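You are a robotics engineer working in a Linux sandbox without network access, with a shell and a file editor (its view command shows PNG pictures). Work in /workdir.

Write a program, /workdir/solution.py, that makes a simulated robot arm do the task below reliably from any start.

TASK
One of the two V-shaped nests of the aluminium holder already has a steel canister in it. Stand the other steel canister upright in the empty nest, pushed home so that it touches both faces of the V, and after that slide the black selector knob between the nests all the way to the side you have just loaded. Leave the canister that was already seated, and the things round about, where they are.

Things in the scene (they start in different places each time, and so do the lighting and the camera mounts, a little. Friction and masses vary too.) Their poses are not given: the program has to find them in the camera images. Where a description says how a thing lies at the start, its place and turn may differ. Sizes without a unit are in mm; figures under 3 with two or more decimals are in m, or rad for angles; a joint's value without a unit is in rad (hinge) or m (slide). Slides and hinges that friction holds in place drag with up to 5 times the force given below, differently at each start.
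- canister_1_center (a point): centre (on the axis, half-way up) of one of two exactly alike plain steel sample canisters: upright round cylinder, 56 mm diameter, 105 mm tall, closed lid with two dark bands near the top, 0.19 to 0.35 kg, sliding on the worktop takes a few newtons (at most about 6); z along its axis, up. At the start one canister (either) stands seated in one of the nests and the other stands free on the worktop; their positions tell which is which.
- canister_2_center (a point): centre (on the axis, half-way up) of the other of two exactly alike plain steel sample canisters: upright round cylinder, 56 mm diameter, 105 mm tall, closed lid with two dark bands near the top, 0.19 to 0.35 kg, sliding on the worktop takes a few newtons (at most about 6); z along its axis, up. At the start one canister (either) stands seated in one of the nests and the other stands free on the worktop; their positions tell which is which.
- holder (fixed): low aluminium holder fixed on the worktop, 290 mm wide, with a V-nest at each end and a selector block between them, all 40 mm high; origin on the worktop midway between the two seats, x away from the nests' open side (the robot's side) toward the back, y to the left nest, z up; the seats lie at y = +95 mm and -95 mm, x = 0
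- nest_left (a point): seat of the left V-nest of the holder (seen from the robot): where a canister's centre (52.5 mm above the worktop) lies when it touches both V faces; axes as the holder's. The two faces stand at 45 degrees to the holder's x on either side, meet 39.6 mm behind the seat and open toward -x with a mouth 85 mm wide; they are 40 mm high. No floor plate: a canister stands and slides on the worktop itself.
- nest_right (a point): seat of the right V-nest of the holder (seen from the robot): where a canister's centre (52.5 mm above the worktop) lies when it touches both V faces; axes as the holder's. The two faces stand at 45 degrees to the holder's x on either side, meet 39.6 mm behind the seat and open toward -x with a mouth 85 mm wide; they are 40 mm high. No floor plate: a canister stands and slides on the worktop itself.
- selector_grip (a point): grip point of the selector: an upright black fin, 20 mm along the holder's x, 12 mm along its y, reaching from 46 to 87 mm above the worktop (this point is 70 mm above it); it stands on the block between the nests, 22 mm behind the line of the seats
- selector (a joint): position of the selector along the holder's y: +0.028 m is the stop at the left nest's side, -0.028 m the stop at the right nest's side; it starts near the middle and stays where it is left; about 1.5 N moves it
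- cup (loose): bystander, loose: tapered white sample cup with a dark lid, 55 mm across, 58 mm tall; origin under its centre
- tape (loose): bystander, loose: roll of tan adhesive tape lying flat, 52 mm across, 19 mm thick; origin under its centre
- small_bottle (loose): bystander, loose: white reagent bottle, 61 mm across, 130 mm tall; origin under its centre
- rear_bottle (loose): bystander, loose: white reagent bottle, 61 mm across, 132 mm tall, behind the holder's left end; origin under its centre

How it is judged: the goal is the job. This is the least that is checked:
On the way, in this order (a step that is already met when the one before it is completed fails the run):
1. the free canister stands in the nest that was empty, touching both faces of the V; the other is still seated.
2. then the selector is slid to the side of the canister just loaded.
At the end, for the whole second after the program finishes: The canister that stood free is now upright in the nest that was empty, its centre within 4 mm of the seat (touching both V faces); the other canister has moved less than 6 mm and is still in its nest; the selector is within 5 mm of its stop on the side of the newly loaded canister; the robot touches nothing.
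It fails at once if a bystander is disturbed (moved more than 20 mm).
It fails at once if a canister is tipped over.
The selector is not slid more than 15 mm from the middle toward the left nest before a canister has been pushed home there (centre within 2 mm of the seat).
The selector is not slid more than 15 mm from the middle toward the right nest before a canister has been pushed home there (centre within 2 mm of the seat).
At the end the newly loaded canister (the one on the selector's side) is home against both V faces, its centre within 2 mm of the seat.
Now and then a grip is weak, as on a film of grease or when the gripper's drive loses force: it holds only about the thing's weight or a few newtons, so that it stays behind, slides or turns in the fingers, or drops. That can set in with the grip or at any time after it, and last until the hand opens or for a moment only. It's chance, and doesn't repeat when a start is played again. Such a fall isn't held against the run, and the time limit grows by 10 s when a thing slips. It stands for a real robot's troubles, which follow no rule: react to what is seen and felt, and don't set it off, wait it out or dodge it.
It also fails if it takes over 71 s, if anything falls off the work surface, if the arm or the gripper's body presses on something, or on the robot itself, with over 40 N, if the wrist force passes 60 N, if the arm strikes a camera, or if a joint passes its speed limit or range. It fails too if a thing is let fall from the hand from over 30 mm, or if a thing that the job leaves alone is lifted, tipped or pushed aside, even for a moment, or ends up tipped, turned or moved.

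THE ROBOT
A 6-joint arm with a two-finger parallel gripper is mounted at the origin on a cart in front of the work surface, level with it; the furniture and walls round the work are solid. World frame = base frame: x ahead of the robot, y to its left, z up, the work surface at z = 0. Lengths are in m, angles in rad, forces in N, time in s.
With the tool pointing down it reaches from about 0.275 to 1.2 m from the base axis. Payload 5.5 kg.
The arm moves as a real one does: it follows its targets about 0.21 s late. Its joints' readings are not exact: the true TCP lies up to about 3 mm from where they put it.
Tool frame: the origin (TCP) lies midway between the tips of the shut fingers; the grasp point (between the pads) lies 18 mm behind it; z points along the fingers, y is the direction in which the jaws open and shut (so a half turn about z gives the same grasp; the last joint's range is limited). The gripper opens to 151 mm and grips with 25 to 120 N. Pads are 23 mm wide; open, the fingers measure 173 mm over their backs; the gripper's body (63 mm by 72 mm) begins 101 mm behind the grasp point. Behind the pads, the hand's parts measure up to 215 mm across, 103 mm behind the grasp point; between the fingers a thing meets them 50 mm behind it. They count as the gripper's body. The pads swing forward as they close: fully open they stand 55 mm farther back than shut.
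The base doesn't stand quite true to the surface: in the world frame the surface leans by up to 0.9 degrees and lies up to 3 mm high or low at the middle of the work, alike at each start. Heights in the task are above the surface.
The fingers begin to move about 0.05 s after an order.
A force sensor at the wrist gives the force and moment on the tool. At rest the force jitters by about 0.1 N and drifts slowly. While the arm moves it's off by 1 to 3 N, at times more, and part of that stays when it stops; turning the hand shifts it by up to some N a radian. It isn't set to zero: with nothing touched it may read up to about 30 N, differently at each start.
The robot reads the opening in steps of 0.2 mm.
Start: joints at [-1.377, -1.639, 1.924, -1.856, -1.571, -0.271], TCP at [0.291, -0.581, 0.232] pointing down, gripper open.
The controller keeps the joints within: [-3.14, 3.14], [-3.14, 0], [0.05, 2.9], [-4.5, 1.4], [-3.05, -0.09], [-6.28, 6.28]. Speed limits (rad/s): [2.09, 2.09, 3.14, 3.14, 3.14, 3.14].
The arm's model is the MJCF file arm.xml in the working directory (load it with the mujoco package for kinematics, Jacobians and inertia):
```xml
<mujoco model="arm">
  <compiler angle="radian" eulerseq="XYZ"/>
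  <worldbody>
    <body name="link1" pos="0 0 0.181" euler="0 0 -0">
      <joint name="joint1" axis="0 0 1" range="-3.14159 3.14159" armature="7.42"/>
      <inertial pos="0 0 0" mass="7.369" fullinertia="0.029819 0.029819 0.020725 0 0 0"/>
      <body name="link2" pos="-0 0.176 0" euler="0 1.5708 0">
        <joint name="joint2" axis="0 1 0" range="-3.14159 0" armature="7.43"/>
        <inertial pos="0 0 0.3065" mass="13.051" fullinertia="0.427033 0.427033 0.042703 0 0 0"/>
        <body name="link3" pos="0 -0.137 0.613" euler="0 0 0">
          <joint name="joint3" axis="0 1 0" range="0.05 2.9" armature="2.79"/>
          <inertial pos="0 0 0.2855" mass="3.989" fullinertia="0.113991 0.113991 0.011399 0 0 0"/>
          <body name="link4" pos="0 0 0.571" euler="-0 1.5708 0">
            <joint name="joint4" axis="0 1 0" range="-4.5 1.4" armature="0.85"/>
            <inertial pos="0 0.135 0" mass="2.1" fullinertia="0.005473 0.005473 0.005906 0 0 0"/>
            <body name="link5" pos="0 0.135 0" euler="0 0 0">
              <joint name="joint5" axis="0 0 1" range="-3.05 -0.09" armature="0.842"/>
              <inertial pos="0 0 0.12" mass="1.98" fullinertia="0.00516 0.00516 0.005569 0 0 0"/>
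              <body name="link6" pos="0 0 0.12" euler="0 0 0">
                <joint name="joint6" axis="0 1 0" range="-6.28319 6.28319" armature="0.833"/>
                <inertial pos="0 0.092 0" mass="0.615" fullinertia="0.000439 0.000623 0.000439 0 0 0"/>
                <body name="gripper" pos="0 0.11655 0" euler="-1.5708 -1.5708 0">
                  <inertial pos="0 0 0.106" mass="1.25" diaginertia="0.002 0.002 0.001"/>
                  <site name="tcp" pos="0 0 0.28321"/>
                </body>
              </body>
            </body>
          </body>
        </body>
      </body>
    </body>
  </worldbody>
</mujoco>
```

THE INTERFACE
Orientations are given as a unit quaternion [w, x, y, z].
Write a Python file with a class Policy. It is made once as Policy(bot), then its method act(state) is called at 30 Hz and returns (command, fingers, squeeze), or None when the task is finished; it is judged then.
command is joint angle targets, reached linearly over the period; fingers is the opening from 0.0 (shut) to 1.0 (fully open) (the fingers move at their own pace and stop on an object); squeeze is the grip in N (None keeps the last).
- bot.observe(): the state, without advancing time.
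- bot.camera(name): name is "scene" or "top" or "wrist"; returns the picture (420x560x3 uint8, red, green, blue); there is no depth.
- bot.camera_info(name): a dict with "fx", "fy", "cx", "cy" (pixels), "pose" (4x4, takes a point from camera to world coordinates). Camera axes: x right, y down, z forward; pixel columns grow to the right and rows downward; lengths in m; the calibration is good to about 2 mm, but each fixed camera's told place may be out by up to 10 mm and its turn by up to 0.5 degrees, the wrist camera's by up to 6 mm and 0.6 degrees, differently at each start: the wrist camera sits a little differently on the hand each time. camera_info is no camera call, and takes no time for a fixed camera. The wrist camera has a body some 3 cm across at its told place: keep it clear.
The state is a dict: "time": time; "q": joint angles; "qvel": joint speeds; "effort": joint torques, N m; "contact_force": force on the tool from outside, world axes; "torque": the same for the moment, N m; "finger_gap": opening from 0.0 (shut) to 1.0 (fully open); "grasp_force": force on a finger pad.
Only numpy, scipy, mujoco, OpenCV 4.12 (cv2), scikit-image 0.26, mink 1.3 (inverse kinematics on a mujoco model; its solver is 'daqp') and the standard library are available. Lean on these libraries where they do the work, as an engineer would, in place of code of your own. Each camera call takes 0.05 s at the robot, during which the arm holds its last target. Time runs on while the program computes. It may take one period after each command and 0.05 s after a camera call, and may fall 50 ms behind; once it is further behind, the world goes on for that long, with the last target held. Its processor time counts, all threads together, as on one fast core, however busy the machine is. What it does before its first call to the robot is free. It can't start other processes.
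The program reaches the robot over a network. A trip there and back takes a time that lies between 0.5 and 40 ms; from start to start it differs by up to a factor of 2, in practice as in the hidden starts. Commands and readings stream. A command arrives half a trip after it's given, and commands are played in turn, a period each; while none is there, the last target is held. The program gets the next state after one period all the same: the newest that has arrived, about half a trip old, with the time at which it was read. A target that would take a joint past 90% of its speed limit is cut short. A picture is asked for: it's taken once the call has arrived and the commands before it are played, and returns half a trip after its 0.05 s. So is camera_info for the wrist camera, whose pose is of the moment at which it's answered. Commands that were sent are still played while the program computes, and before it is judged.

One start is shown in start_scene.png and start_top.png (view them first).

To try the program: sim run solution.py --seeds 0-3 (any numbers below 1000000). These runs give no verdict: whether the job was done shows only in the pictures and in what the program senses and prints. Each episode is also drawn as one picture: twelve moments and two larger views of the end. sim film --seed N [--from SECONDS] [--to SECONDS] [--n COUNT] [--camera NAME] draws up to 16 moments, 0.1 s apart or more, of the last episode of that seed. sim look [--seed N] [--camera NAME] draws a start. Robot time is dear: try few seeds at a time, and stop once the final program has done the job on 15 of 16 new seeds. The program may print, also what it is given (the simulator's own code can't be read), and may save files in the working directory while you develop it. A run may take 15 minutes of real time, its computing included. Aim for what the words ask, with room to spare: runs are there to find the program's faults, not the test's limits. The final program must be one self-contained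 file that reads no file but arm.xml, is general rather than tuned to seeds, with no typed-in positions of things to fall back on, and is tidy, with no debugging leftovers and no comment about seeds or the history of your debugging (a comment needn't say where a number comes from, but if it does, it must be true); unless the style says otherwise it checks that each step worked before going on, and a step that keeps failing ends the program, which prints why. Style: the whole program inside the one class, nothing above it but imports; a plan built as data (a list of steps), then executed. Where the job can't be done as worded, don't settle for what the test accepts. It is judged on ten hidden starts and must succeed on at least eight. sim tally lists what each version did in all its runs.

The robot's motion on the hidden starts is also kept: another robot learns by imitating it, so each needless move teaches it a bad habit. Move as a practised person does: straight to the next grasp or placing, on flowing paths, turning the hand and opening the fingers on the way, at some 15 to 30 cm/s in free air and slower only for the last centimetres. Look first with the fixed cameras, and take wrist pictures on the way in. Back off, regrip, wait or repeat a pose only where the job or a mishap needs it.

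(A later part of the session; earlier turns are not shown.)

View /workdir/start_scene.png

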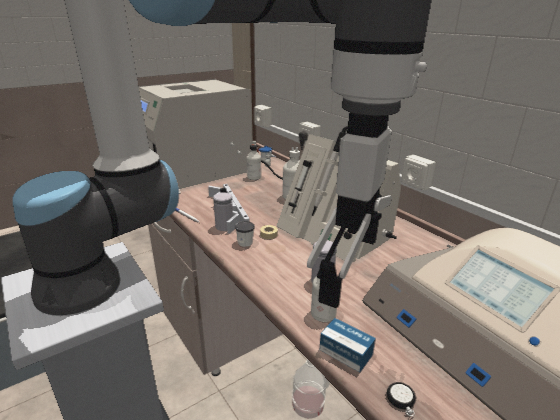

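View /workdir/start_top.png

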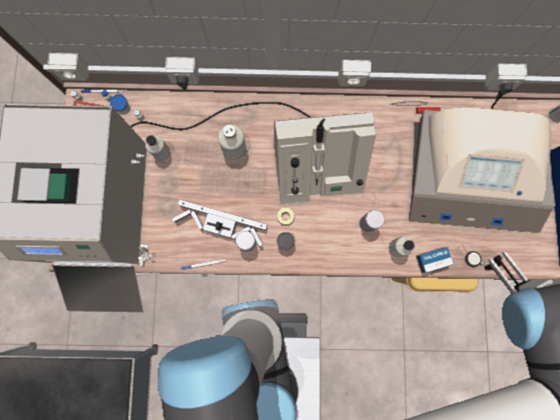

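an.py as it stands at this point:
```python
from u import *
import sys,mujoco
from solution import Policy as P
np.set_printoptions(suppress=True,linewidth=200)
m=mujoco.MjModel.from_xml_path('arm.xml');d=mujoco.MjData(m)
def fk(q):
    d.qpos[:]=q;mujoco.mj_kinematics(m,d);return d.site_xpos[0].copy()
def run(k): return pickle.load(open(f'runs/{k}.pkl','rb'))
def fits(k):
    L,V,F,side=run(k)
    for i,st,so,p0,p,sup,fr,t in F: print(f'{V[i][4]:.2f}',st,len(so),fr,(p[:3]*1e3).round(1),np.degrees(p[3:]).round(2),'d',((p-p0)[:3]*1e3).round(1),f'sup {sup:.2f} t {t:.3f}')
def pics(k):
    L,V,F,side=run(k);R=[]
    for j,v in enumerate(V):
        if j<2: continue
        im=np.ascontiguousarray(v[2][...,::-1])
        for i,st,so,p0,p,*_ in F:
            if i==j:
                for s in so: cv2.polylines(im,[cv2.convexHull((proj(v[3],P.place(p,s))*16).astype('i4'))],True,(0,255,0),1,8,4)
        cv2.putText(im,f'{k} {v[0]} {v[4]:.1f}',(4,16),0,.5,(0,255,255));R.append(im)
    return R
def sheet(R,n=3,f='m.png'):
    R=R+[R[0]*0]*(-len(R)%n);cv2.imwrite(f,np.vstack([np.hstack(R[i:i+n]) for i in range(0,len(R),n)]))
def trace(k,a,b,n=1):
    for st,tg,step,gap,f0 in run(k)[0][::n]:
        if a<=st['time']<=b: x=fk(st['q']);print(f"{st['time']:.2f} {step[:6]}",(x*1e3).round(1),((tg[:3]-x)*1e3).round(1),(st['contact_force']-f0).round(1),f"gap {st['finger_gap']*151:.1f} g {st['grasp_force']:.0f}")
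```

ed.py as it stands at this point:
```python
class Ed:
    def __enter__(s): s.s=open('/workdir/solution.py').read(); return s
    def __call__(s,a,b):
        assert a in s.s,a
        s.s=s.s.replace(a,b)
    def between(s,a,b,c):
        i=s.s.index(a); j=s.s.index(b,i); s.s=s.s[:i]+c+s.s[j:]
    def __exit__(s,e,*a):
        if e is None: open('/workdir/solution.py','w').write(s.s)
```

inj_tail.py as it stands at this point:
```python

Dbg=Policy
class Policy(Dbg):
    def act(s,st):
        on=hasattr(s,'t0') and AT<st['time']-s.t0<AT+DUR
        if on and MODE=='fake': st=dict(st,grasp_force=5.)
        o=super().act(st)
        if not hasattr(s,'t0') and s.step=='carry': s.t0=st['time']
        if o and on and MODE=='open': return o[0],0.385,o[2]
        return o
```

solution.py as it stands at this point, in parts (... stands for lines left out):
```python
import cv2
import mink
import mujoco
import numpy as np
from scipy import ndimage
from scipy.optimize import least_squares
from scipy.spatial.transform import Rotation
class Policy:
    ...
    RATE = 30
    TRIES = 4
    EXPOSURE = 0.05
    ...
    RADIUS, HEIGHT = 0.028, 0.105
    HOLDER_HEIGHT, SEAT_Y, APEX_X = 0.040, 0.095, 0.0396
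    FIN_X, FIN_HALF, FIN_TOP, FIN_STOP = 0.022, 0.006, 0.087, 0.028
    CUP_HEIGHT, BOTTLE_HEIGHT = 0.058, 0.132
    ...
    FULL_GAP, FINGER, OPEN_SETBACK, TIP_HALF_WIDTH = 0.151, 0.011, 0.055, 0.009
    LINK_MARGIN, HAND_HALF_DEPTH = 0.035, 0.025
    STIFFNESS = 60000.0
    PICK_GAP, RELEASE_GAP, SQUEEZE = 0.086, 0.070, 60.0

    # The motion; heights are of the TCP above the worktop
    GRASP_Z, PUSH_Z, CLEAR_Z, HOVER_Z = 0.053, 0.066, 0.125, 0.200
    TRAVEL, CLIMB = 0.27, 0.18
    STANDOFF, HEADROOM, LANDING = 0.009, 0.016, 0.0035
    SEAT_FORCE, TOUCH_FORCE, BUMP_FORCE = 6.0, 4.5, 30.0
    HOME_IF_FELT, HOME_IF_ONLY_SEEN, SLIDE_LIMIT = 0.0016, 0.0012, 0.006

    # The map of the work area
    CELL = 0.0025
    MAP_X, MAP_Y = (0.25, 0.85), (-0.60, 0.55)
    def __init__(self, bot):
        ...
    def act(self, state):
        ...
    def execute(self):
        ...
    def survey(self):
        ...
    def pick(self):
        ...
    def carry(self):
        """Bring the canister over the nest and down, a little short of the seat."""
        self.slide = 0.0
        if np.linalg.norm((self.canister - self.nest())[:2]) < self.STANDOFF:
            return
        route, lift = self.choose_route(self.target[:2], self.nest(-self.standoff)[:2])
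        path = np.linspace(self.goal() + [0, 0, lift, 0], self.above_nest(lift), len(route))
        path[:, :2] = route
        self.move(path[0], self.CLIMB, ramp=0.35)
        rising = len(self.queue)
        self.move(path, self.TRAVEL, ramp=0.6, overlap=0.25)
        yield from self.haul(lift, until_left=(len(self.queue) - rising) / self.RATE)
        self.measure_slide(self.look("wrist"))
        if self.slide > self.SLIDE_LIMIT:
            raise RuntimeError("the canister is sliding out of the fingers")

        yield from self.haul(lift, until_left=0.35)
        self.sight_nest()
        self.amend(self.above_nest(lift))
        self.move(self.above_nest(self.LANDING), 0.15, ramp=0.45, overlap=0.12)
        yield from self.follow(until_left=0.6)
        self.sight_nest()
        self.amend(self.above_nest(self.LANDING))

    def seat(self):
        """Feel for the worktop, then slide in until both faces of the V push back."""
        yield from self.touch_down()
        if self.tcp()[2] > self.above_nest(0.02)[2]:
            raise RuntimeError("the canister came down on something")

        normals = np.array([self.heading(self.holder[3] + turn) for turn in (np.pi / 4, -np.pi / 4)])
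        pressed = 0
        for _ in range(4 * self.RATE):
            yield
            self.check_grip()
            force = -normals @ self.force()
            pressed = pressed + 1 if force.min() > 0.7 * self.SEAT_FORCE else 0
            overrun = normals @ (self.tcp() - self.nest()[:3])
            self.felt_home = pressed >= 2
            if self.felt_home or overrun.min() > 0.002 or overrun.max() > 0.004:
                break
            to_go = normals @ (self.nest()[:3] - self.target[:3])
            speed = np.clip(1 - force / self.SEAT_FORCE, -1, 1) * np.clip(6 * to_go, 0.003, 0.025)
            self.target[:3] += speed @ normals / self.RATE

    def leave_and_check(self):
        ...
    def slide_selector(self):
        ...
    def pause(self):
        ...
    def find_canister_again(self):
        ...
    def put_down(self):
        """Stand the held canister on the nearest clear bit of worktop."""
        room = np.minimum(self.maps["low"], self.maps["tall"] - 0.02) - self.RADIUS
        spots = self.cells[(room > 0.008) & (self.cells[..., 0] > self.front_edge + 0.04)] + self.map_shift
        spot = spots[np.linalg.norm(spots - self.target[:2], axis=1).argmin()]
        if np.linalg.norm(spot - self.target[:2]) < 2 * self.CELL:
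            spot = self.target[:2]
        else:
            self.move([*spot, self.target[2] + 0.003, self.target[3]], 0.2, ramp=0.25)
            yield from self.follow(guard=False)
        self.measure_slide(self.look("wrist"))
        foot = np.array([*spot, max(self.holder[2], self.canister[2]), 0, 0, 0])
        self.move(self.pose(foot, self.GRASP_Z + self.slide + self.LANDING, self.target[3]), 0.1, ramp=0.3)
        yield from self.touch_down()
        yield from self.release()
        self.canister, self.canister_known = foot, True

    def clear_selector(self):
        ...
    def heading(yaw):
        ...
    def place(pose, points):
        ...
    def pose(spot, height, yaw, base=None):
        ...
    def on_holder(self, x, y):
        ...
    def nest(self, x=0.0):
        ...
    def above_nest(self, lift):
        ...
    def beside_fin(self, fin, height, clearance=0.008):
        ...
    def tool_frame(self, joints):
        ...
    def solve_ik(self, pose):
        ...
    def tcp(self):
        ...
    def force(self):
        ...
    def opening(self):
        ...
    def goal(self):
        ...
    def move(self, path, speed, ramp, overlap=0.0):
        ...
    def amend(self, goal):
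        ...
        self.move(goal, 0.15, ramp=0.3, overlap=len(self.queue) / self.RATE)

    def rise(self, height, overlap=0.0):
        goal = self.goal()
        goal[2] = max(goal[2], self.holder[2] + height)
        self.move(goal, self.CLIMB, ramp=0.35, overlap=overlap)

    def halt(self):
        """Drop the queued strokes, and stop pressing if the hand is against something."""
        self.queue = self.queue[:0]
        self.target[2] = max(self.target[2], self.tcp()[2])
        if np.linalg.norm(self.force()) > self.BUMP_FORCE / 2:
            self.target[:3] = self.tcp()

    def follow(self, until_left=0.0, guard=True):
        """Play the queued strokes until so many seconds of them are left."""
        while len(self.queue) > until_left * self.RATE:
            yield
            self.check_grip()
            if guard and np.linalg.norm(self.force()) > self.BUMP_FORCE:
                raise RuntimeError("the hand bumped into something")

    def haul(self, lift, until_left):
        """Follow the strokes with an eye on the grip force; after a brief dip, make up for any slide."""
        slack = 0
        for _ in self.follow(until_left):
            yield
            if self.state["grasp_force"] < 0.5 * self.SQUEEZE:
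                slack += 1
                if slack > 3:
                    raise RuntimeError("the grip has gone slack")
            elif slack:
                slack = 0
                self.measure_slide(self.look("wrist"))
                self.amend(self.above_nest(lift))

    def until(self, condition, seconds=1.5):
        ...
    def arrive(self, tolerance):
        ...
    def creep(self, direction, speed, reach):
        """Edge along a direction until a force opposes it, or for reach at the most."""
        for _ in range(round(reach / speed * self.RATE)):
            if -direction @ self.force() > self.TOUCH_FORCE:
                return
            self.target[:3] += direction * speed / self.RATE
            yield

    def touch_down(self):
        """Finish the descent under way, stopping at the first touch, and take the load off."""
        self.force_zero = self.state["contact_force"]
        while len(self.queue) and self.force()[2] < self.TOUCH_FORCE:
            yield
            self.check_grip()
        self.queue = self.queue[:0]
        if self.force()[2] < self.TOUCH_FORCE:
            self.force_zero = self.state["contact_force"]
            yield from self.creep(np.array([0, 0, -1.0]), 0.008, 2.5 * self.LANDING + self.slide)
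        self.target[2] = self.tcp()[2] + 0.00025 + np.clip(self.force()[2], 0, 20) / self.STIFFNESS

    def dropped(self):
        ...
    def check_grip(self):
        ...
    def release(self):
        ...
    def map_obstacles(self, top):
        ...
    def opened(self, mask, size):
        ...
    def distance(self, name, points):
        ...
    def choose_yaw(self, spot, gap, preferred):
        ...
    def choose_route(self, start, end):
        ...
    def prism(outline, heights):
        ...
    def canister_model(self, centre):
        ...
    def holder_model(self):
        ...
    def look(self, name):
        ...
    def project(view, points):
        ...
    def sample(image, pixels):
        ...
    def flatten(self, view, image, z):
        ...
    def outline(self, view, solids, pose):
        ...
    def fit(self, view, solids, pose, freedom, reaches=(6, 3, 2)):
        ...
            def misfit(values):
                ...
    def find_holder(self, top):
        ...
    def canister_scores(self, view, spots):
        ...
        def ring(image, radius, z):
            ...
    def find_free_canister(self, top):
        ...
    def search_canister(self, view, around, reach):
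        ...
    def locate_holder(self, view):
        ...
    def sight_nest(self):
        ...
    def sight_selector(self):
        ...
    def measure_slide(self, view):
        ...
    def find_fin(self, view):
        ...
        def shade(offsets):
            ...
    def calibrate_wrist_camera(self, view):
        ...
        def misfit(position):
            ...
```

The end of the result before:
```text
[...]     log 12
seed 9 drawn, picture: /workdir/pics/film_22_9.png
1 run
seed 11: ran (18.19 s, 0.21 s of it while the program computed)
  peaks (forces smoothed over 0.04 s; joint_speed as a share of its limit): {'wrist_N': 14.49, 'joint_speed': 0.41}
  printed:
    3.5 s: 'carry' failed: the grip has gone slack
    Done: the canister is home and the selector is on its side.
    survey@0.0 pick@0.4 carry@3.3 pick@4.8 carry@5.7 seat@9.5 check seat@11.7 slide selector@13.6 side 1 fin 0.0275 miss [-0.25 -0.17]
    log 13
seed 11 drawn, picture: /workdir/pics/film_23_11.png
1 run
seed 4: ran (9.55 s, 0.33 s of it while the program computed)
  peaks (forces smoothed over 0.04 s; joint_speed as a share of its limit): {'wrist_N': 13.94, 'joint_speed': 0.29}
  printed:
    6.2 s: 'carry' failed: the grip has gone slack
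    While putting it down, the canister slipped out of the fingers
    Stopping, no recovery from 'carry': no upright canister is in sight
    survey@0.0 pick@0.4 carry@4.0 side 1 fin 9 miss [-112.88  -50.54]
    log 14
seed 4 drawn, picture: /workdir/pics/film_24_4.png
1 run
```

```bash
cd /workdir; python -c "
from an import *
sheet(pics(14)+pics(12)[:4],4)
fits(14);fits(12)
trace(14,5.9,6.9);print();trace(12,4.0,8.3,3);print();trace(11,8.9,11.9,3)"
```

View /workdir/m.png

```text
0.10 survey 6 level [539.5 144.2   0. ] [6.71 0.   0.  ] d [ 4.5 -0.8  0. ] sup 0.66 t 0.008
0.10 survey 1 xy [ 426.7 -222.9    0. ] [0. 0. 0.] d [-0.8 -0.4  0. ] sup 0.71 t 0.004
2.86 pick 1 xyz [ 433.3 -223.4    1.9] [0. 0. 0.] d [0.7 2.5 1.9] sup 0.95 t 0.008
4.76 carry 1 xyz [ 433.9 -222.8   61.1] [0. 0. 0.] d [ 0.  -0.3 -0.8] sup 0.63 t 0.004
6.23 carry 1 xyz [456.1  90.4  74.3] [0. 0. 0.] d [-2.3  0.5 -0.4] sup 0.24 t 0.009
6.23 carry 1 xyz [457.1  90.3  64.8] [0. 0. 0.] d [-1.3  0.4  2.1] sup 0.21 t 0.007
6.23 carry 1 xyz [457.2  89.8   9.5] [0. 0. 0.] d [ -1.1  -0.1 -39.3] sup 0.37 t 0.011
7.23 carry 1 xyz [572.9 124.5  -8.5] [0. 0. 0.] d [-0.   1.3 -8.5] sup 0.17 t 0.008
8.13 carry 1 xyz [422.1 187.5 -25.9] [0. 0. 0.] d [ -2.7   5.3 -25.9] sup 0.27 t 0.008
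0.08 survey 6 level [579.2 174.4   0. ] [7.67 0.   0.  ] d [ 4.2 -0.6  0. ] sup 0.58 t 0.016
0.08 survey 1 xy [ 472.2 -218.3    0. ] [0. 0. 0.] d [-0.3 -0.8  0. ] sup 1.00 t 0.004
2.94 pick 1 xyz [ 460.7 -217.8    3. ] [0. 0. 0.] d [3.5 0.5 3. ] sup 0.94 t 0.008
4.47 carry 1 xyz [ 459.4 -217.8    4.4] [0. 0. 0.] d [-1.1 -0.1 -8.3] sup 0.95 t 0.007
7.44 pick 1 xyz [ 459.  -217.7    3.2] [0. 0. 0.] d [-1.7  3.2  0.2] sup 0.88 t 0.011
8.93 carry 1 xyz [ 459.4 -217.    62.5] [0. 0. 0.] d [0.2 0.1 0. ] sup 0.83 t 0.005
10.27 carry 7 all [566.5 172.8   0.3] [ 7.37 -1.28 -0.14] d [ 0.5 -2.2  0.3] sup 0.60 t 0.035
10.27 carry 1 xyz [513.6  44.2  75. ] [0. 0. 0.] d [0.3 0.1 0.2] sup 0.83 t 0.008
10.87 carry 7 all [564.7 172.6  -0.3] [ 7.32 -0.78  0.25] d [-1.8 -0.2 -0.7] sup 0.67 t 0.019
10.87 carry 1 xyz [568.9  77.2  71.1] [0. 0. 0.] d [0.3 0.1 0.1] sup 0.78 t 0.008
14.17 check seat 7 all [563.5 172.3   0.5] [ 7.27 -0.45 -0.12] d [-1.2 -0.2  0.8] sup 0.61 t 0.015
14.17 check seat 1 xy [574.7  77.7   0.6] [ 7.27 -0.45 -0.12] d [-0.8 -0.4  0. ] sup 0.62 t 0.004
17.07 slide selector 7 all [563.3 172.2   0.5] [ 7.28 -0.38 -0.05] d [-0.2 -0.2  0.1] sup 0.57 t 0.017
5.92 carry [456.9  21.5 127.7] [-1.8 68.3 -0. ] [ 0.1 -1.4 -3.8] gap 54.3 g 63
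5.96 carry [456.3  30.4 127.6] [ 0.  68.2 -0. ] [ 0.1 -0.6 -3.7] gap 54.3 g 63
5.99 carry [455.9  39.2 127.6] [ 2.  68.1 -0. ] [ 0.4 -0.9 -3.1] gap 54.3 g 63
6.03 carry [455.6  48.1 127.5] [ 4.2 68.   0. ] [ 0.3 -0.9 -3.3] gap 54.3 g 63
6.06 carry [455.6  57.  127.5] [ 6.5 67.8  0. ] [ 0.7  0.2 -0.8] gap 57.4 g 0
6.09 carry [455.9  65.8 127.6] [ 8.9 67.5 -0.2] [0.4 0.1 0. ] gap 58.0 g 0
6.12 carry [456.5  74.6 127.7] [11.4 67.1 -0.3] [-0.2 -0.5 -0.8] gap 58.0 g 0
6.16 carry [457.3  83.4 127.7] [10.6 58.3 -0.1] [-0.1 -1.  -0.9] gap 58.0 g 0
6.27 carry [461.9 111.2 127.8] [ 6.  30.6  0.1] [ 0.2  0.8 -0.1] gap 47.9 g 0
6.30 carry [463.3 118.2 127.7] [ 4.6 23.5  0.5] [0.3 1.3 0.5] gap 42.5 g 0
6.33 carry [464.5 123.9 127.7] [ 3.4 17.8  1.5] [-0.2  1.6  0.1] gap 37.1 g 0
6.37 carry [465.4 128.4 127.7] [ 2.5 13.3  3.3] [0.2 1.3 0.4] gap 41.0 g 0
6.40 carry [466.  131.9 127.7] [1.9 9.8 6.1] [1.1 0.4 0.6] gap 46.2 g 0
6.43 carry [466.5 134.5 127.8] [1.4 7.2 9.7] [ 0.1  0.3 -0.4] gap 51.4 g 0
6.47 carry [466.8 136.5 128. ] [ 1.1  5.3 14.1] [ 0.2 -0.2 -0.5] gap 56.8 g 0
6.50 carry [467.  137.9 128.5] [ 0.9  3.8 18.8] [ 0.3  0.4 -0.4] gap 62.2 g 0
6.53 carry [467.2 139.  129.4] [ 0.7  2.8 23.4] [ 0.8 -0.2 -0.5] gap 67.6 g 0
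6.57 carry [467.3 139.7 130.8] [ 0.6  2.  27.5] [ 0.6  0.1 -0.6] gap 69.9 g 0
6.60 carry [467.4 140.3 132.8] [ 0.5  1.4 31.1] [ 0.4 -0.1 -0.8] gap 70.1 g 0
6.63 carry [467.4 140.7 135.5] [ 0.2  0.8 34. ] [ 0.4 -0.6 -0.9] gap 70.1 g 0
6.67 carry [467.5 141.  138.8] [-0.6 -0.1 36.2] [ 0.5 -0.8 -0.7] gap 70.1 g 0
6.70 carry [467.6 141.2 142.6] [-2.  -1.4 37.9] [ 0.6 -0.8 -0.7] gap 70.1 g 0
6.73 carry [467.7 141.3 146.9] [-4.2 -3.3 38.8] [ 0.1  0.8 -0.5] gap 70.1 g 0
6.77 carry [467.8 141.4 151.5] [-7.2 -5.9 38.8] [ 0.4 -0.2 -0.8] gap 70.1 g 0
6.80 carry [467.7 141.2 156.3] [-11.   -9.   37.7] [ 0.2  0.5 -0.7] gap 70.1 g 0
6.83 carry [467.5 141.  161.4] [-15.2 -12.6  35.4] [ 1.3  0.2 -0.2] gap 70.1 g 0
6.87 carry [466.9 140.5 166.5] [-19.3 -16.   32.1] [ 1.   0.2 -0. ] gap 70.1 g 0
6.90 carry [465.9 139.5 171.6] [-22.8 -18.9  27.9] [1.9 0.8 0.7] gap 70.1 g 0

4.04 carry [ 461.2 -218.3   56.9] [-0.5  0.5 -0.8] [0.3 0.9 7.1] gap 54.3 g 64
4.14 carry [ 461.3 -218.4   56.8] [-0.6  0.5  2.5] [-1.5  2.9 11.8] gap 54.3 g 64
4.24 carry [ 461.1 -218.2   56.8] [-0.3  0.4 13.8] [0.4 0.  0.2] gap 54.3 g 63
4.34 carry [ 460.5 -217.6   59.1] [ 0.2 -0.2 28.2] [-0.3  0.6 -2.3] gap 55.8 g 12
4.51 carry [ 460.6 -217.7   75.3] [ 0.1 -0.1 17.3] [-0.5 -0.3  1.6] gap 55.8 g 8
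4.61 carry [ 461.  -218.1   85.3] [-0.3  0.2  3.5] [-0.4 -0.7  2.8] gap 55.8 g 6
4.71 carry [ 461.  -218.1   89.4] [-0.3  0.2 -9.1] [-0.2 -0.9  2.3] gap 55.5 g 9
4.81 carry [ 461.  -218.1   88.4] [ -0.3   0.2 -16.5] [-0.2 -0.8  3.8] gap 55.3 g 10
4.91 carry [ 461.  -218.1   83. ] [ -0.3   0.2 -15. ] [ 0.1 -0.5  3.9] gap 55.5 g 12
5.01 carry [ 460.9 -218.1   76.4] [-0.2  0.2 -9. ] [0. 0. 0.] gap 55.5 g 14
5.11 carry [ 460.8 -217.9   71.6] [-0.   0.1 -5. ] [0.  0.4 0.2] gap 55.8 g 10
5.21 carry [ 460.8 -217.9   69.1] [-0.   0.1 -3.2] [0.  0.3 0.1] gap 55.8 g 10
5.31 carry [ 460.8 -218.    67.6] [-0.1  0.1 -2.6] [ 0.1  0.2 -0.3] gap 55.8 g 10
5.41 carry [ 460.8 -218.    66.6] [-0.1  0.1 -2.3] [0.4 0.1 0.3] gap 55.8 g 5
5.51 carry [ 460.8 -218.    65.7] [-0.1  0.1 -2.2] [-0.1  0.4  0.2] gap 55.8 g 5
5.61 carry [ 460.8 -218.    64.8] [-0.1  0.1 -2.2] [-0.1  0.3  0. ] gap 55.8 g 10
5.71 carry [ 460.8 -218.    64. ] [-0.1  0.1 -2.2] [ 0.1 -0.1  0.1] gap 55.8 g 10
5.81 carry [ 460.8 -218.    63.2] [-0.1  0.2 -2.2] [-0.   0.3  0.2] gap 55.8 g 10
5.91 carry [ 460.8 -218.    62.4] [-0.1  0.2 -2.2] [-0.2  0.3 -0. ] gap 55.8 g 10
6.01 carry [ 460.8 -218.    61.6] [-0.1  0.2 -2.2] [ 0.1  0.4 -0. ] gap 55.8 g 10
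6.11 carry [ 460.8 -218.    60.8] [-0.1  0.2 -2.2] [-0.1  0.2  0.3] gap 55.8 g 10
6.21 carry [ 460.8 -218.    60. ] [-0.1  0.2 -2.2] [-0.   0.3 -0. ] gap 55.8 g 10
6.31 carry [ 460.8 -218.    59.2] [-0.1  0.2 -2.2] [-0.1  0.4  0.3] gap 55.8 g 10
6.41 carry [ 460.8 -218.    58.4] [-0.1  0.2 -2.2] [-0.1  0.4 -0.1] gap 55.8 g 10
6.51 carry [ 460.8 -218.    57.6] [-0.1  0.2 -2.2] [0.4 0.5 0. ] gap 55.8 g 10
6.61 carry [ 460.8 -218.    56.8] [-0.1  0.2 -2.2] [ 0.1  0.3 -0. ] gap 55.8 g 10
6.71 carry [ 460.8 -218.    56. ] [-0.1  0.1 -2.2] [ 0.2  0.5 -0. ] gap 55.8 g 10
6.81 carry [ 460.8 -218.    55.2] [-0.1  0.2 -2.2] [-0.2  0.1  0.3] gap 55.8 g 10
6.91 carry [ 460.8 -218.    54.4] [-0.1  0.2 -2.2] [0.  0.2 0. ] gap 55.8 g 10
7.01 carry [ 460.8 -218.    53.6] [-0.1  0.2 -2.2] [-0.3  0.3  0.2] gap 55.8 g 10
7.11 carry [ 460.8 -218.    52.8] [-0.1  0.2 -2.2] [ 0.2  0.1 -0.2] gap 55.8 g 10
7.21 carry [ 460.8 -218.    52. ] [-0.1  0.2  0.8] [0.2 0.  0.2] gap 55.8 g 10
7.31 pick [ 460.7 -217.8   51.9] [ 0. -0.  1.] [-0.3  0.7 -0.8] gap 69.2 g 0
7.47 pick [ 460.7 -217.8   52.6] [-0.2  0.   0.9] [-0.4  0.8 -0.8] gap 85.8 g 0
7.58 pick [ 460.7 -217.8   52.9] [-1.   0.1  1.8] [-0.2  0.9 -0.7] gap 86.0 g 0
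7.67 pick [ 460.5 -217.8   53.3] [-1.5  0.1  2.4] [-0.1  0.8 -0.8] gap 86.0 g 0
7.78 pick [ 460.  -217.8   54.2] [-1.   0.1  1.9] [-0.2  0.8 -0.8] gap 86.0 g 0
7.88 pick [ 459.5 -217.7   55.1] [-0.5  0.   1. ] [-0.1  0.9 -1. ] gap 86.0 g 0
7.97 pick [ 459.2 -217.7   55.7] [-0.2  0.   0.4] [-0.1  0.9 -1. ] gap 77.1 g 0
8.07 pick [ 459.1 -217.7   56. ] [-0.1  0.   0.2] [ 0.   0.7 -1.1] gap 60.9 g 0
8.18 carry [ 459.4 -218.1   56.5] [-0.4  0.4  0.1] [0.5 0.5 3.8] gap 54.3 g 64
8.28 carry [ 459.3 -218.    56.5] [-0.4  0.4  5.7] [0.5 0.3 1.9] gap 54.3 g 64

8.98 seat [519.3 264.5 104.7] [ -0.1   0.4 -15.1] [-0.4 -0.2  0. ] gap 54.3 g 63
9.08 seat [519.7 264.9 101. ] [ -1.3  -0.5 -25.5] [-0.8 -0.3  1.3] gap 54.3 g 63
9.18 seat [519.5 264.9  93. ] [ -1.3  -0.6 -29.7] [-0.9 -0.5  0.4] gap 54.3 g 63
9.28 seat [518.8 264.6  81.6] [ -0.6  -0.3 -25.4] [-0.9  0.4  0.3] gap 54.3 g 63
9.38 seat [518.5 264.4  70.4] [ -0.2  -0.1 -16.4] [-0.1 -0.4 -0.2] gap 54.3 g 63
9.48 seat [518.  264.3  61.8] [ 0.2  0.  -8.2] [0. 0. 0.] gap 54.3 g 63
9.58 seat [517.9 264.3  57. ] [ 0.3  0.1 -4.2] [ 0.5 -0.4  1.1] gap 54.3 g 63
9.68 seat [517.9 264.3  54.7] [ 0.3  0.  -2.7] [ 0.1 -0.5  1.5] gap 54.3 g 63
9.78 seat [518.  264.3  53.4] [ 0.2  0.  -2.2] [ 0.7 -0.6  1.4] gap 54.3 g 63
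9.88 seat [518.4 264.3  52.7] [ 0.7 -0.1  0.5] [-1.7 -0.9 14.3] gap 54.3 g 64
9.98 seat [518.9 264.4  52.8] [ 3.  -0.5  0.4] [-1.  -0.7 11.5] gap 54.3 g 64
10.08 seat [519.3 264.3  52.9] [ 5.1 -0.2  0.3] [-0.8 -0.3  5. ] gap 54.3 g 63
10.18 seat [520.9 264.1  52.9] [4.8 0.1 0.3] [-0.3 -0.7  2.2] gap 54.3 g 63
10.28 seat [522.9 264.1  53. ] [3.6 0.2 0.2] [ 0.7 -0.3  2. ] gap 54.3 g 63
10.38 seat [524.5 264.2  53. ] [2.4 0.2 0.2] [ 0.5 -0.3  1.3] gap 54.3 g 63
10.48 seat [525.4 264.3  53. ] [1.8 0.1 0.2] [-3.7  1.3  5.2] gap 54.3 g 63
10.58 seat [525.9 264.6  53. ] [ 1.4 -0.1  0.2] [-7.2  3.   9.4] gap 54.3 g 63
10.68 seat [526.2 264.8  53. ] [ 1.1 -0.1  0.2] [-9.2  4.  11.8] gap 54.3 g 64
10.78 seat [526.4 265.   53. ] [ 0.9 -0.1  0.2] [-9.7  4.2 12.3] gap 54.3 g 64
10.88 seat [526.5 265.1  53. ] [ 0.7 -0.   0.2] [-9.5  4.1 11.6] gap 54.3 g 64
10.98 seat [526.5 265.3  53. ] [0.7 0.1 0.2] [-8.4  3.6 10.2] gap 54.3 g 64
11.08 seat [526.6 265.4  53. ] [0.7 0.1 0.2] [-7.   2.7  8.7] gap 54.3 g 64
11.18 seat [526.6 265.5  53. ] [0.7 0.1 0.2] [-5.9  2.3  7.5] gap 54.3 g 64
11.28 seat [526.7 265.7  53. ] [0.8 0.1 0.2] [-4.9  2.1  6.8] gap 54.3 g 64
11.38 seat [526.8 265.8  53. ] [0.9 0.  0.2] [-4.6  1.7  6.5] gap 54.3 g 64
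11.48 seat [526.9 265.9  53. ] [1.  0.  0.2] [-5.2  2.   6.6] gap 54.3 g 64
11.58 seat [527.1 266.   53. ] [1.  0.  0.2] [-6.4  1.6  8.4] gap 54.3 g 64
11.68 check  [527.1 266.1  53. ] [0.9 0.  0.2] [-8.8  0.6 11.4] gap 54.3 g 64
11.78 check  [527.2 266.1  52.9] [0.8 0.  0.3] [ 0.  -1.   2.7] gap 58.0 g 0
11.88 check  [528.  266.1  53.2] [0.1 0.  1.5] [ 0.5 -0.5  3.3] gap 69.9 g 0
```

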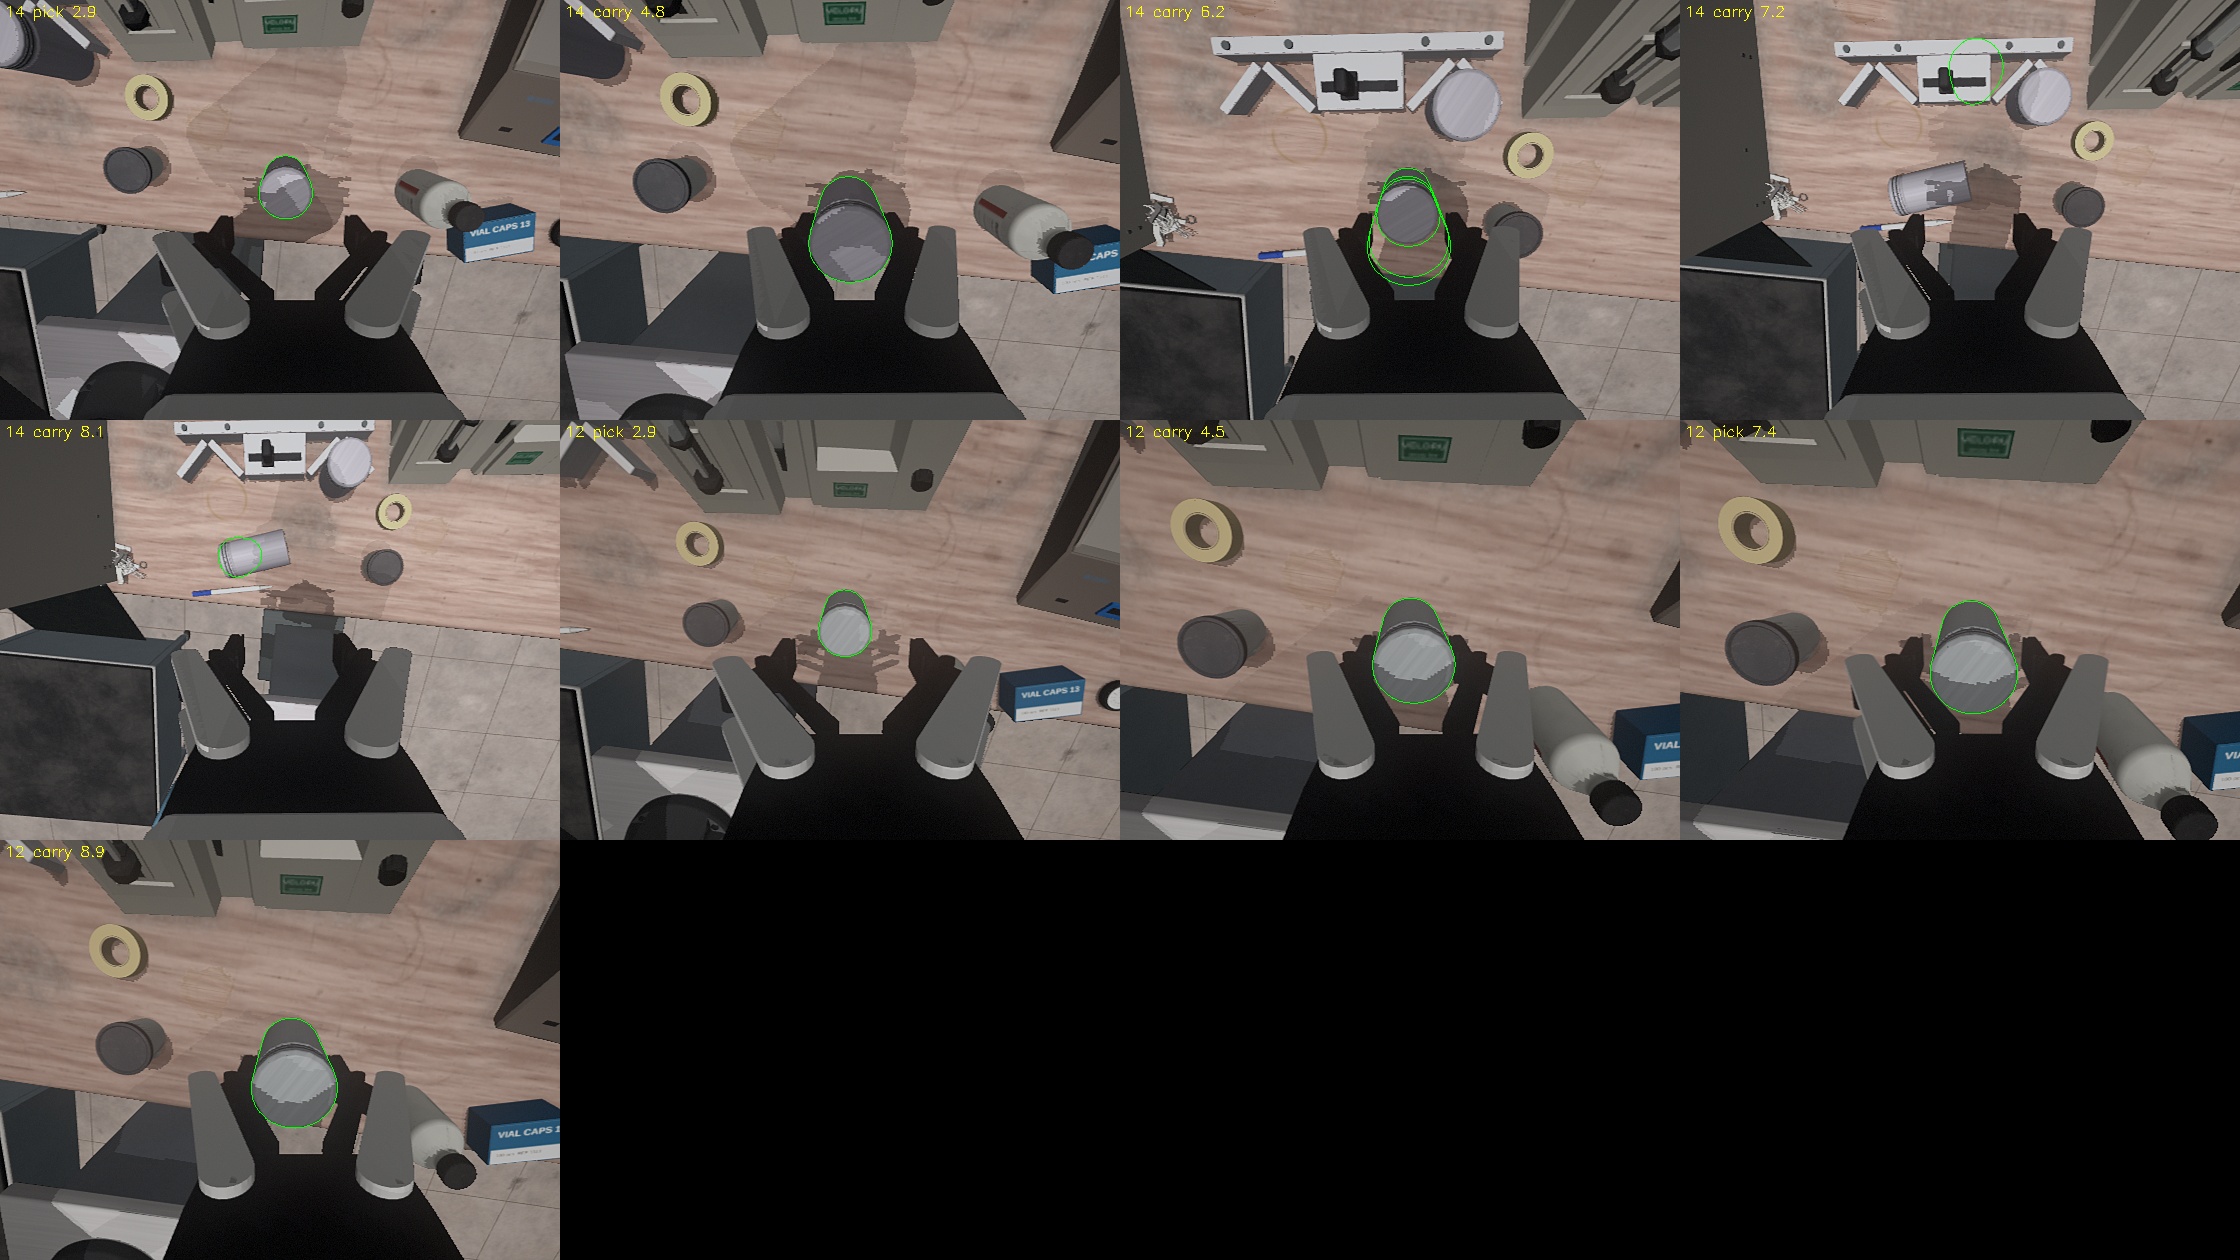

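```bash
cd /workdir; python - <<'E'
from ed import Ed
with Ed() as r:
    r.between("    def halt(self)","    def follow(",'''    def halt(self):
        """Brake: drop the queued strokes and call the targets, which run ahead, back to the hand."""
        self.queue = self.queue[:0]
        pressing = np.linalg.norm(self.force()) > self.BUMP_FORCE / 2
        lead = self.target[:3] - self.tcp()
        lead[2] = max(lead[2], 0)
        self.target[:3] = self.tcp() + (0 if pressing else 0.35) * lead

''')
    r("if slack > 3:","if slack >= 3:")
    r("    def touch_down(self):","    def touch_down(self, reach):")
    r("0.008, 2.5 * self.LANDING + self.slide)","0.008, reach)")
    r('''        yield from self.touch_down()
        if self.tcp''','''        yield from self.touch_down(2.5 * self.LANDING + self.slide)
        if self.tcp''')
    r("yield from self.touch_down()","yield from self.touch_down(self.LANDING)")
    r("0.003, 0.025)","0.0035, 0.025)")
    r("self.move(path, self.TRAVEL, ramp=0.6","self.move(path, self.LOADED, ramp=0.6")
    r("TRAVEL, CLIMB = 0.27, 0.18","TRAVEL, LOADED, CLIMB = 0.27, 0.22, 0.18")
    r('''            spot = self.target[:2]
        else:
            self.move([*spot, self.target[2] + 0.003, self.target[3]], 0.2, ramp=0.25)
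            yield from self.follow(guard=False)
''','''            spot = self.target[:2]
        self.move([*spot, self.target[2] + 0.003, self.target[3]], self.LOADED, ramp=0.2)
        yield from self.follow(guard=False)
''')
E
sed -i 's/o\[0\],0.385,o\[2\]/o[0],(GAP\/151 if o[1]==0 else o[1]),o[2]/' inj_tail.py
cat > inj.sh <<'E'
(cat solution.py dbg_tail.py inj_tail.py; echo "AT,DUR,MODE,GAP=$2,$3,'open',$4") > inj.py; sim run inj.py --seeds $1 | grep -v -e drawn -e '1 run'
E
sh inj.sh 4 2.2 1.5 55.9; sh inj.sh 9 1.4 1.5 55.95;  sh inj.sh 12 1.2 1.5 56.0; sh inj.sh 13 1.7 1.5 55.9
python -c "
from an import *
sheet([x for k in range(15,19) for x in pics(k)[2:6]],4)
trace(15,6.1,8,2)"
```

View /workdir/m.png

```text
seed 4: ran (18.74 s, 0.2 s of it while the program computed)
  peaks (forces smoothed over 0.04 s; joint_speed as a share of its limit): {'wrist_N': 13.88, 'joint_speed': 0.24}
  printed:
    6.3 s: 'carry' failed: the grip has gone slack
    Done: the canister is home and the selector is on its side.
    survey@0.0 pick@0.4 carry@3.9 pick@8.2 carry@9.1 seat@11.1 check seat@13.1 slide selector@14.7 side 1 fin 0.0275 miss [-0.74  0.45]
    log 15
seed 9: ran (18.2 s, 0.23 s of it while the program computed)
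  peaks (forces smoothed over 0.04 s; joint_speed as a share of its limit): {'wrist_N': 20.3, 'joint_speed': 0.22}
  printed:
    5.6 s: 'carry' failed: the grip has gone slack
    Done: the canister is home and the selector is on its side.
    survey@0.0 pick@0.4 carry@4.0 pick@7.4 carry@8.3 seat@10.7 check seat@12.4 slide selector@14.0 side -1 fin -0.0275 miss [-0.75 -0.2 ]
    log 16
seed 12: ran (21.67 s, 0.25 s of it while the program computed)
  peaks (forces smoothed over 0.04 s; joint_speed as a share of its limit): {'wrist_N': 17.03, 'joint_speed': 0.29}
  printed:
    4.9 s: 'carry' failed: the grip has gone slack
    7.9 s: 'carry' failed: the grip has gone slack
    Done: the canister is home and the selector is on its side.
    survey@0.0 pick@0.4 carry@3.5 pick@6.8 carry@7.6 pick@9.1 carry@10.0 seat@13.9 check seat@15.9 slide selector@17.5 side 1 fin 0.028 miss [0.19 0.41]
    log 17
seed 13: ran (20.09 s, 0.23 s of it while the program computed)
  peaks (forces smoothed over 0.04 s; joint_speed as a share of its limit): {'wrist_N': 17.62, 'joint_speed': 0.24}
  printed:
    5.8 s: 'carry' failed: the grip has gone slack
    Done: the canister is home and the selector is on its side.
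    survey@0.0 pick@0.4 carry@3.9 pick@7.7 carry@8.6 seat@11.7 check seat@14.1 slide selector@15.7 side 1 fin 0.028 miss [-0.62  0.89]
    log 18
6.11 carry [456.5  20.  127.5] [-2.6 55.9  0.1] [ 0.4 -0.1 -3.7] gap 54.3 g 63
6.17 carry [455.4  34.6 127.4] [-0.3 55.9  0.1] [ 0.7  0.1 -4.2] gap 54.3 g 63
6.24 carry [454.9  49.1 127.3] [ 2.4 55.8  0.1] [-0.1 -0.4 -3.4] gap 54.3 g 63
6.31 carry [454.9  63.7 127.3] [ 5.7 55.6  0.1] [ 0.  -0.8 -3.9] gap 56.0 g 5
6.38 carry [455.6  78.2 127.3] [1.4 9.7 0.7] [ 0.4 -0.2 -3.8] gap 56.0 g 5
6.44 carry [457.   91.5 127.3] [ 0.1 -3.6  2.4] [ 1.6  7.9 -4. ] gap 56.0 g 5
6.51 carry [457.3  94.7 127.4] [-0.3 -6.9  2.9] [ 1.1  1.8 -3.8] gap 56.0 g 5
6.65 carry [457.   90.7 128.7] [ 0.  -2.9  1.3] [ 0.2 -0.4  0.2] gap 56.0 g 5
6.72 carry [456.9  89.5 129.3] [ 0.1 -1.6 -1.3] [ 0.1 -0.1 -0.1] gap 56.0 g 5
6.78 carry [456.9  88.7 129.6] [ 0.1 -0.9 -6.1] [0.1 0.  0.1] gap 56.0 g 5
6.85 carry [456.9  88.3 129.3] [  0.1  -0.5 -12. ] [0.1 0.2 0.5] gap 56.0 g 5
6.92 carry [457.   88.1 127.7] [  0.1  -0.3 -17.1] [0.3 0.2 1.1] gap 56.0 g 5
6.98 carry [457.   88.  124.6] [  0.   -0.1 -20.4] [1.  0.1 1. ] gap 56.0 g 5
7.05 carry [457.   87.9 120.1] [  0.   -0.1 -22.5] [0.2 0.2 0.9] gap 56.0 g 5
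7.12 carry [457.   87.9 114.6] [  0.1  -0.1 -23.6] [ 0.2 -0.1 -0.2] gap 56.0 g 5
7.18 carry [456.9  87.9 108.6] [  0.1  -0.  -24.2] [ 0.4 -0.1  0.3] gap 56.0 g 5
7.25 carry [456.9  87.9 102.4] [  0.1  -0.  -24.5] [0.1 0.1 0. ] gap 56.0 g 5
7.32 carry [456.9  87.9  96. ] [  0.1  -0.  -24.7] [ 0.7 -0.1  1. ] gap 56.0 g 5
7.38 carry [456.9  87.9  89.5] [  0.1  -0.  -24.4] [-0.2 -0.3  0.1] gap 56.0 g 5
7.45 carry [456.9  87.9  83. ] [  0.1  -0.  -22.4] [-0.1  0.1  0.1] gap 56.0 g 5
7.52 carry [456.9  87.9  76.5] [  0.1  -0.  -18. ] [-0.5 -0.2  0.1] gap 56.0 g 5
7.58 carry [456.8  87.9  70.5] [  0.2  -0.  -12.3] [-0.2 -0.1 -0.4] gap 56.0 g 5
7.65 carry [456.7  87.9  65.6] [ 0.3 -0.1 -7.9] [ 0.1  0.7 -0.3] gap 56.0 g 5
7.72 carry [456.6  87.9  62.2] [ 0.4 -0.1 -5.1] [ 0.1 -0.  -0.1] gap 56.0 g 5
7.78 carry [456.6  87.9  60.2] [ 0.4 -0.1 -3.6] [ 0.3 -0.1  0. ] gap 54.3 g 64
7.85 carry [456.6  87.9  58.8] [ 0.4 -0.1 -2.7] [0.4 0.  0.1] gap 54.3 g 64
7.92 carry [456.7  87.9  57.8] [ 0.4 -0.1 -2.3] [0.3 0.4 0.1] gap 54.3 g 64
7.98 carry [456.7  87.9  57.1] [ 0.3 -0.1 -2. ] [0.2 0.5 0.1] gap 54.3 g 64
```

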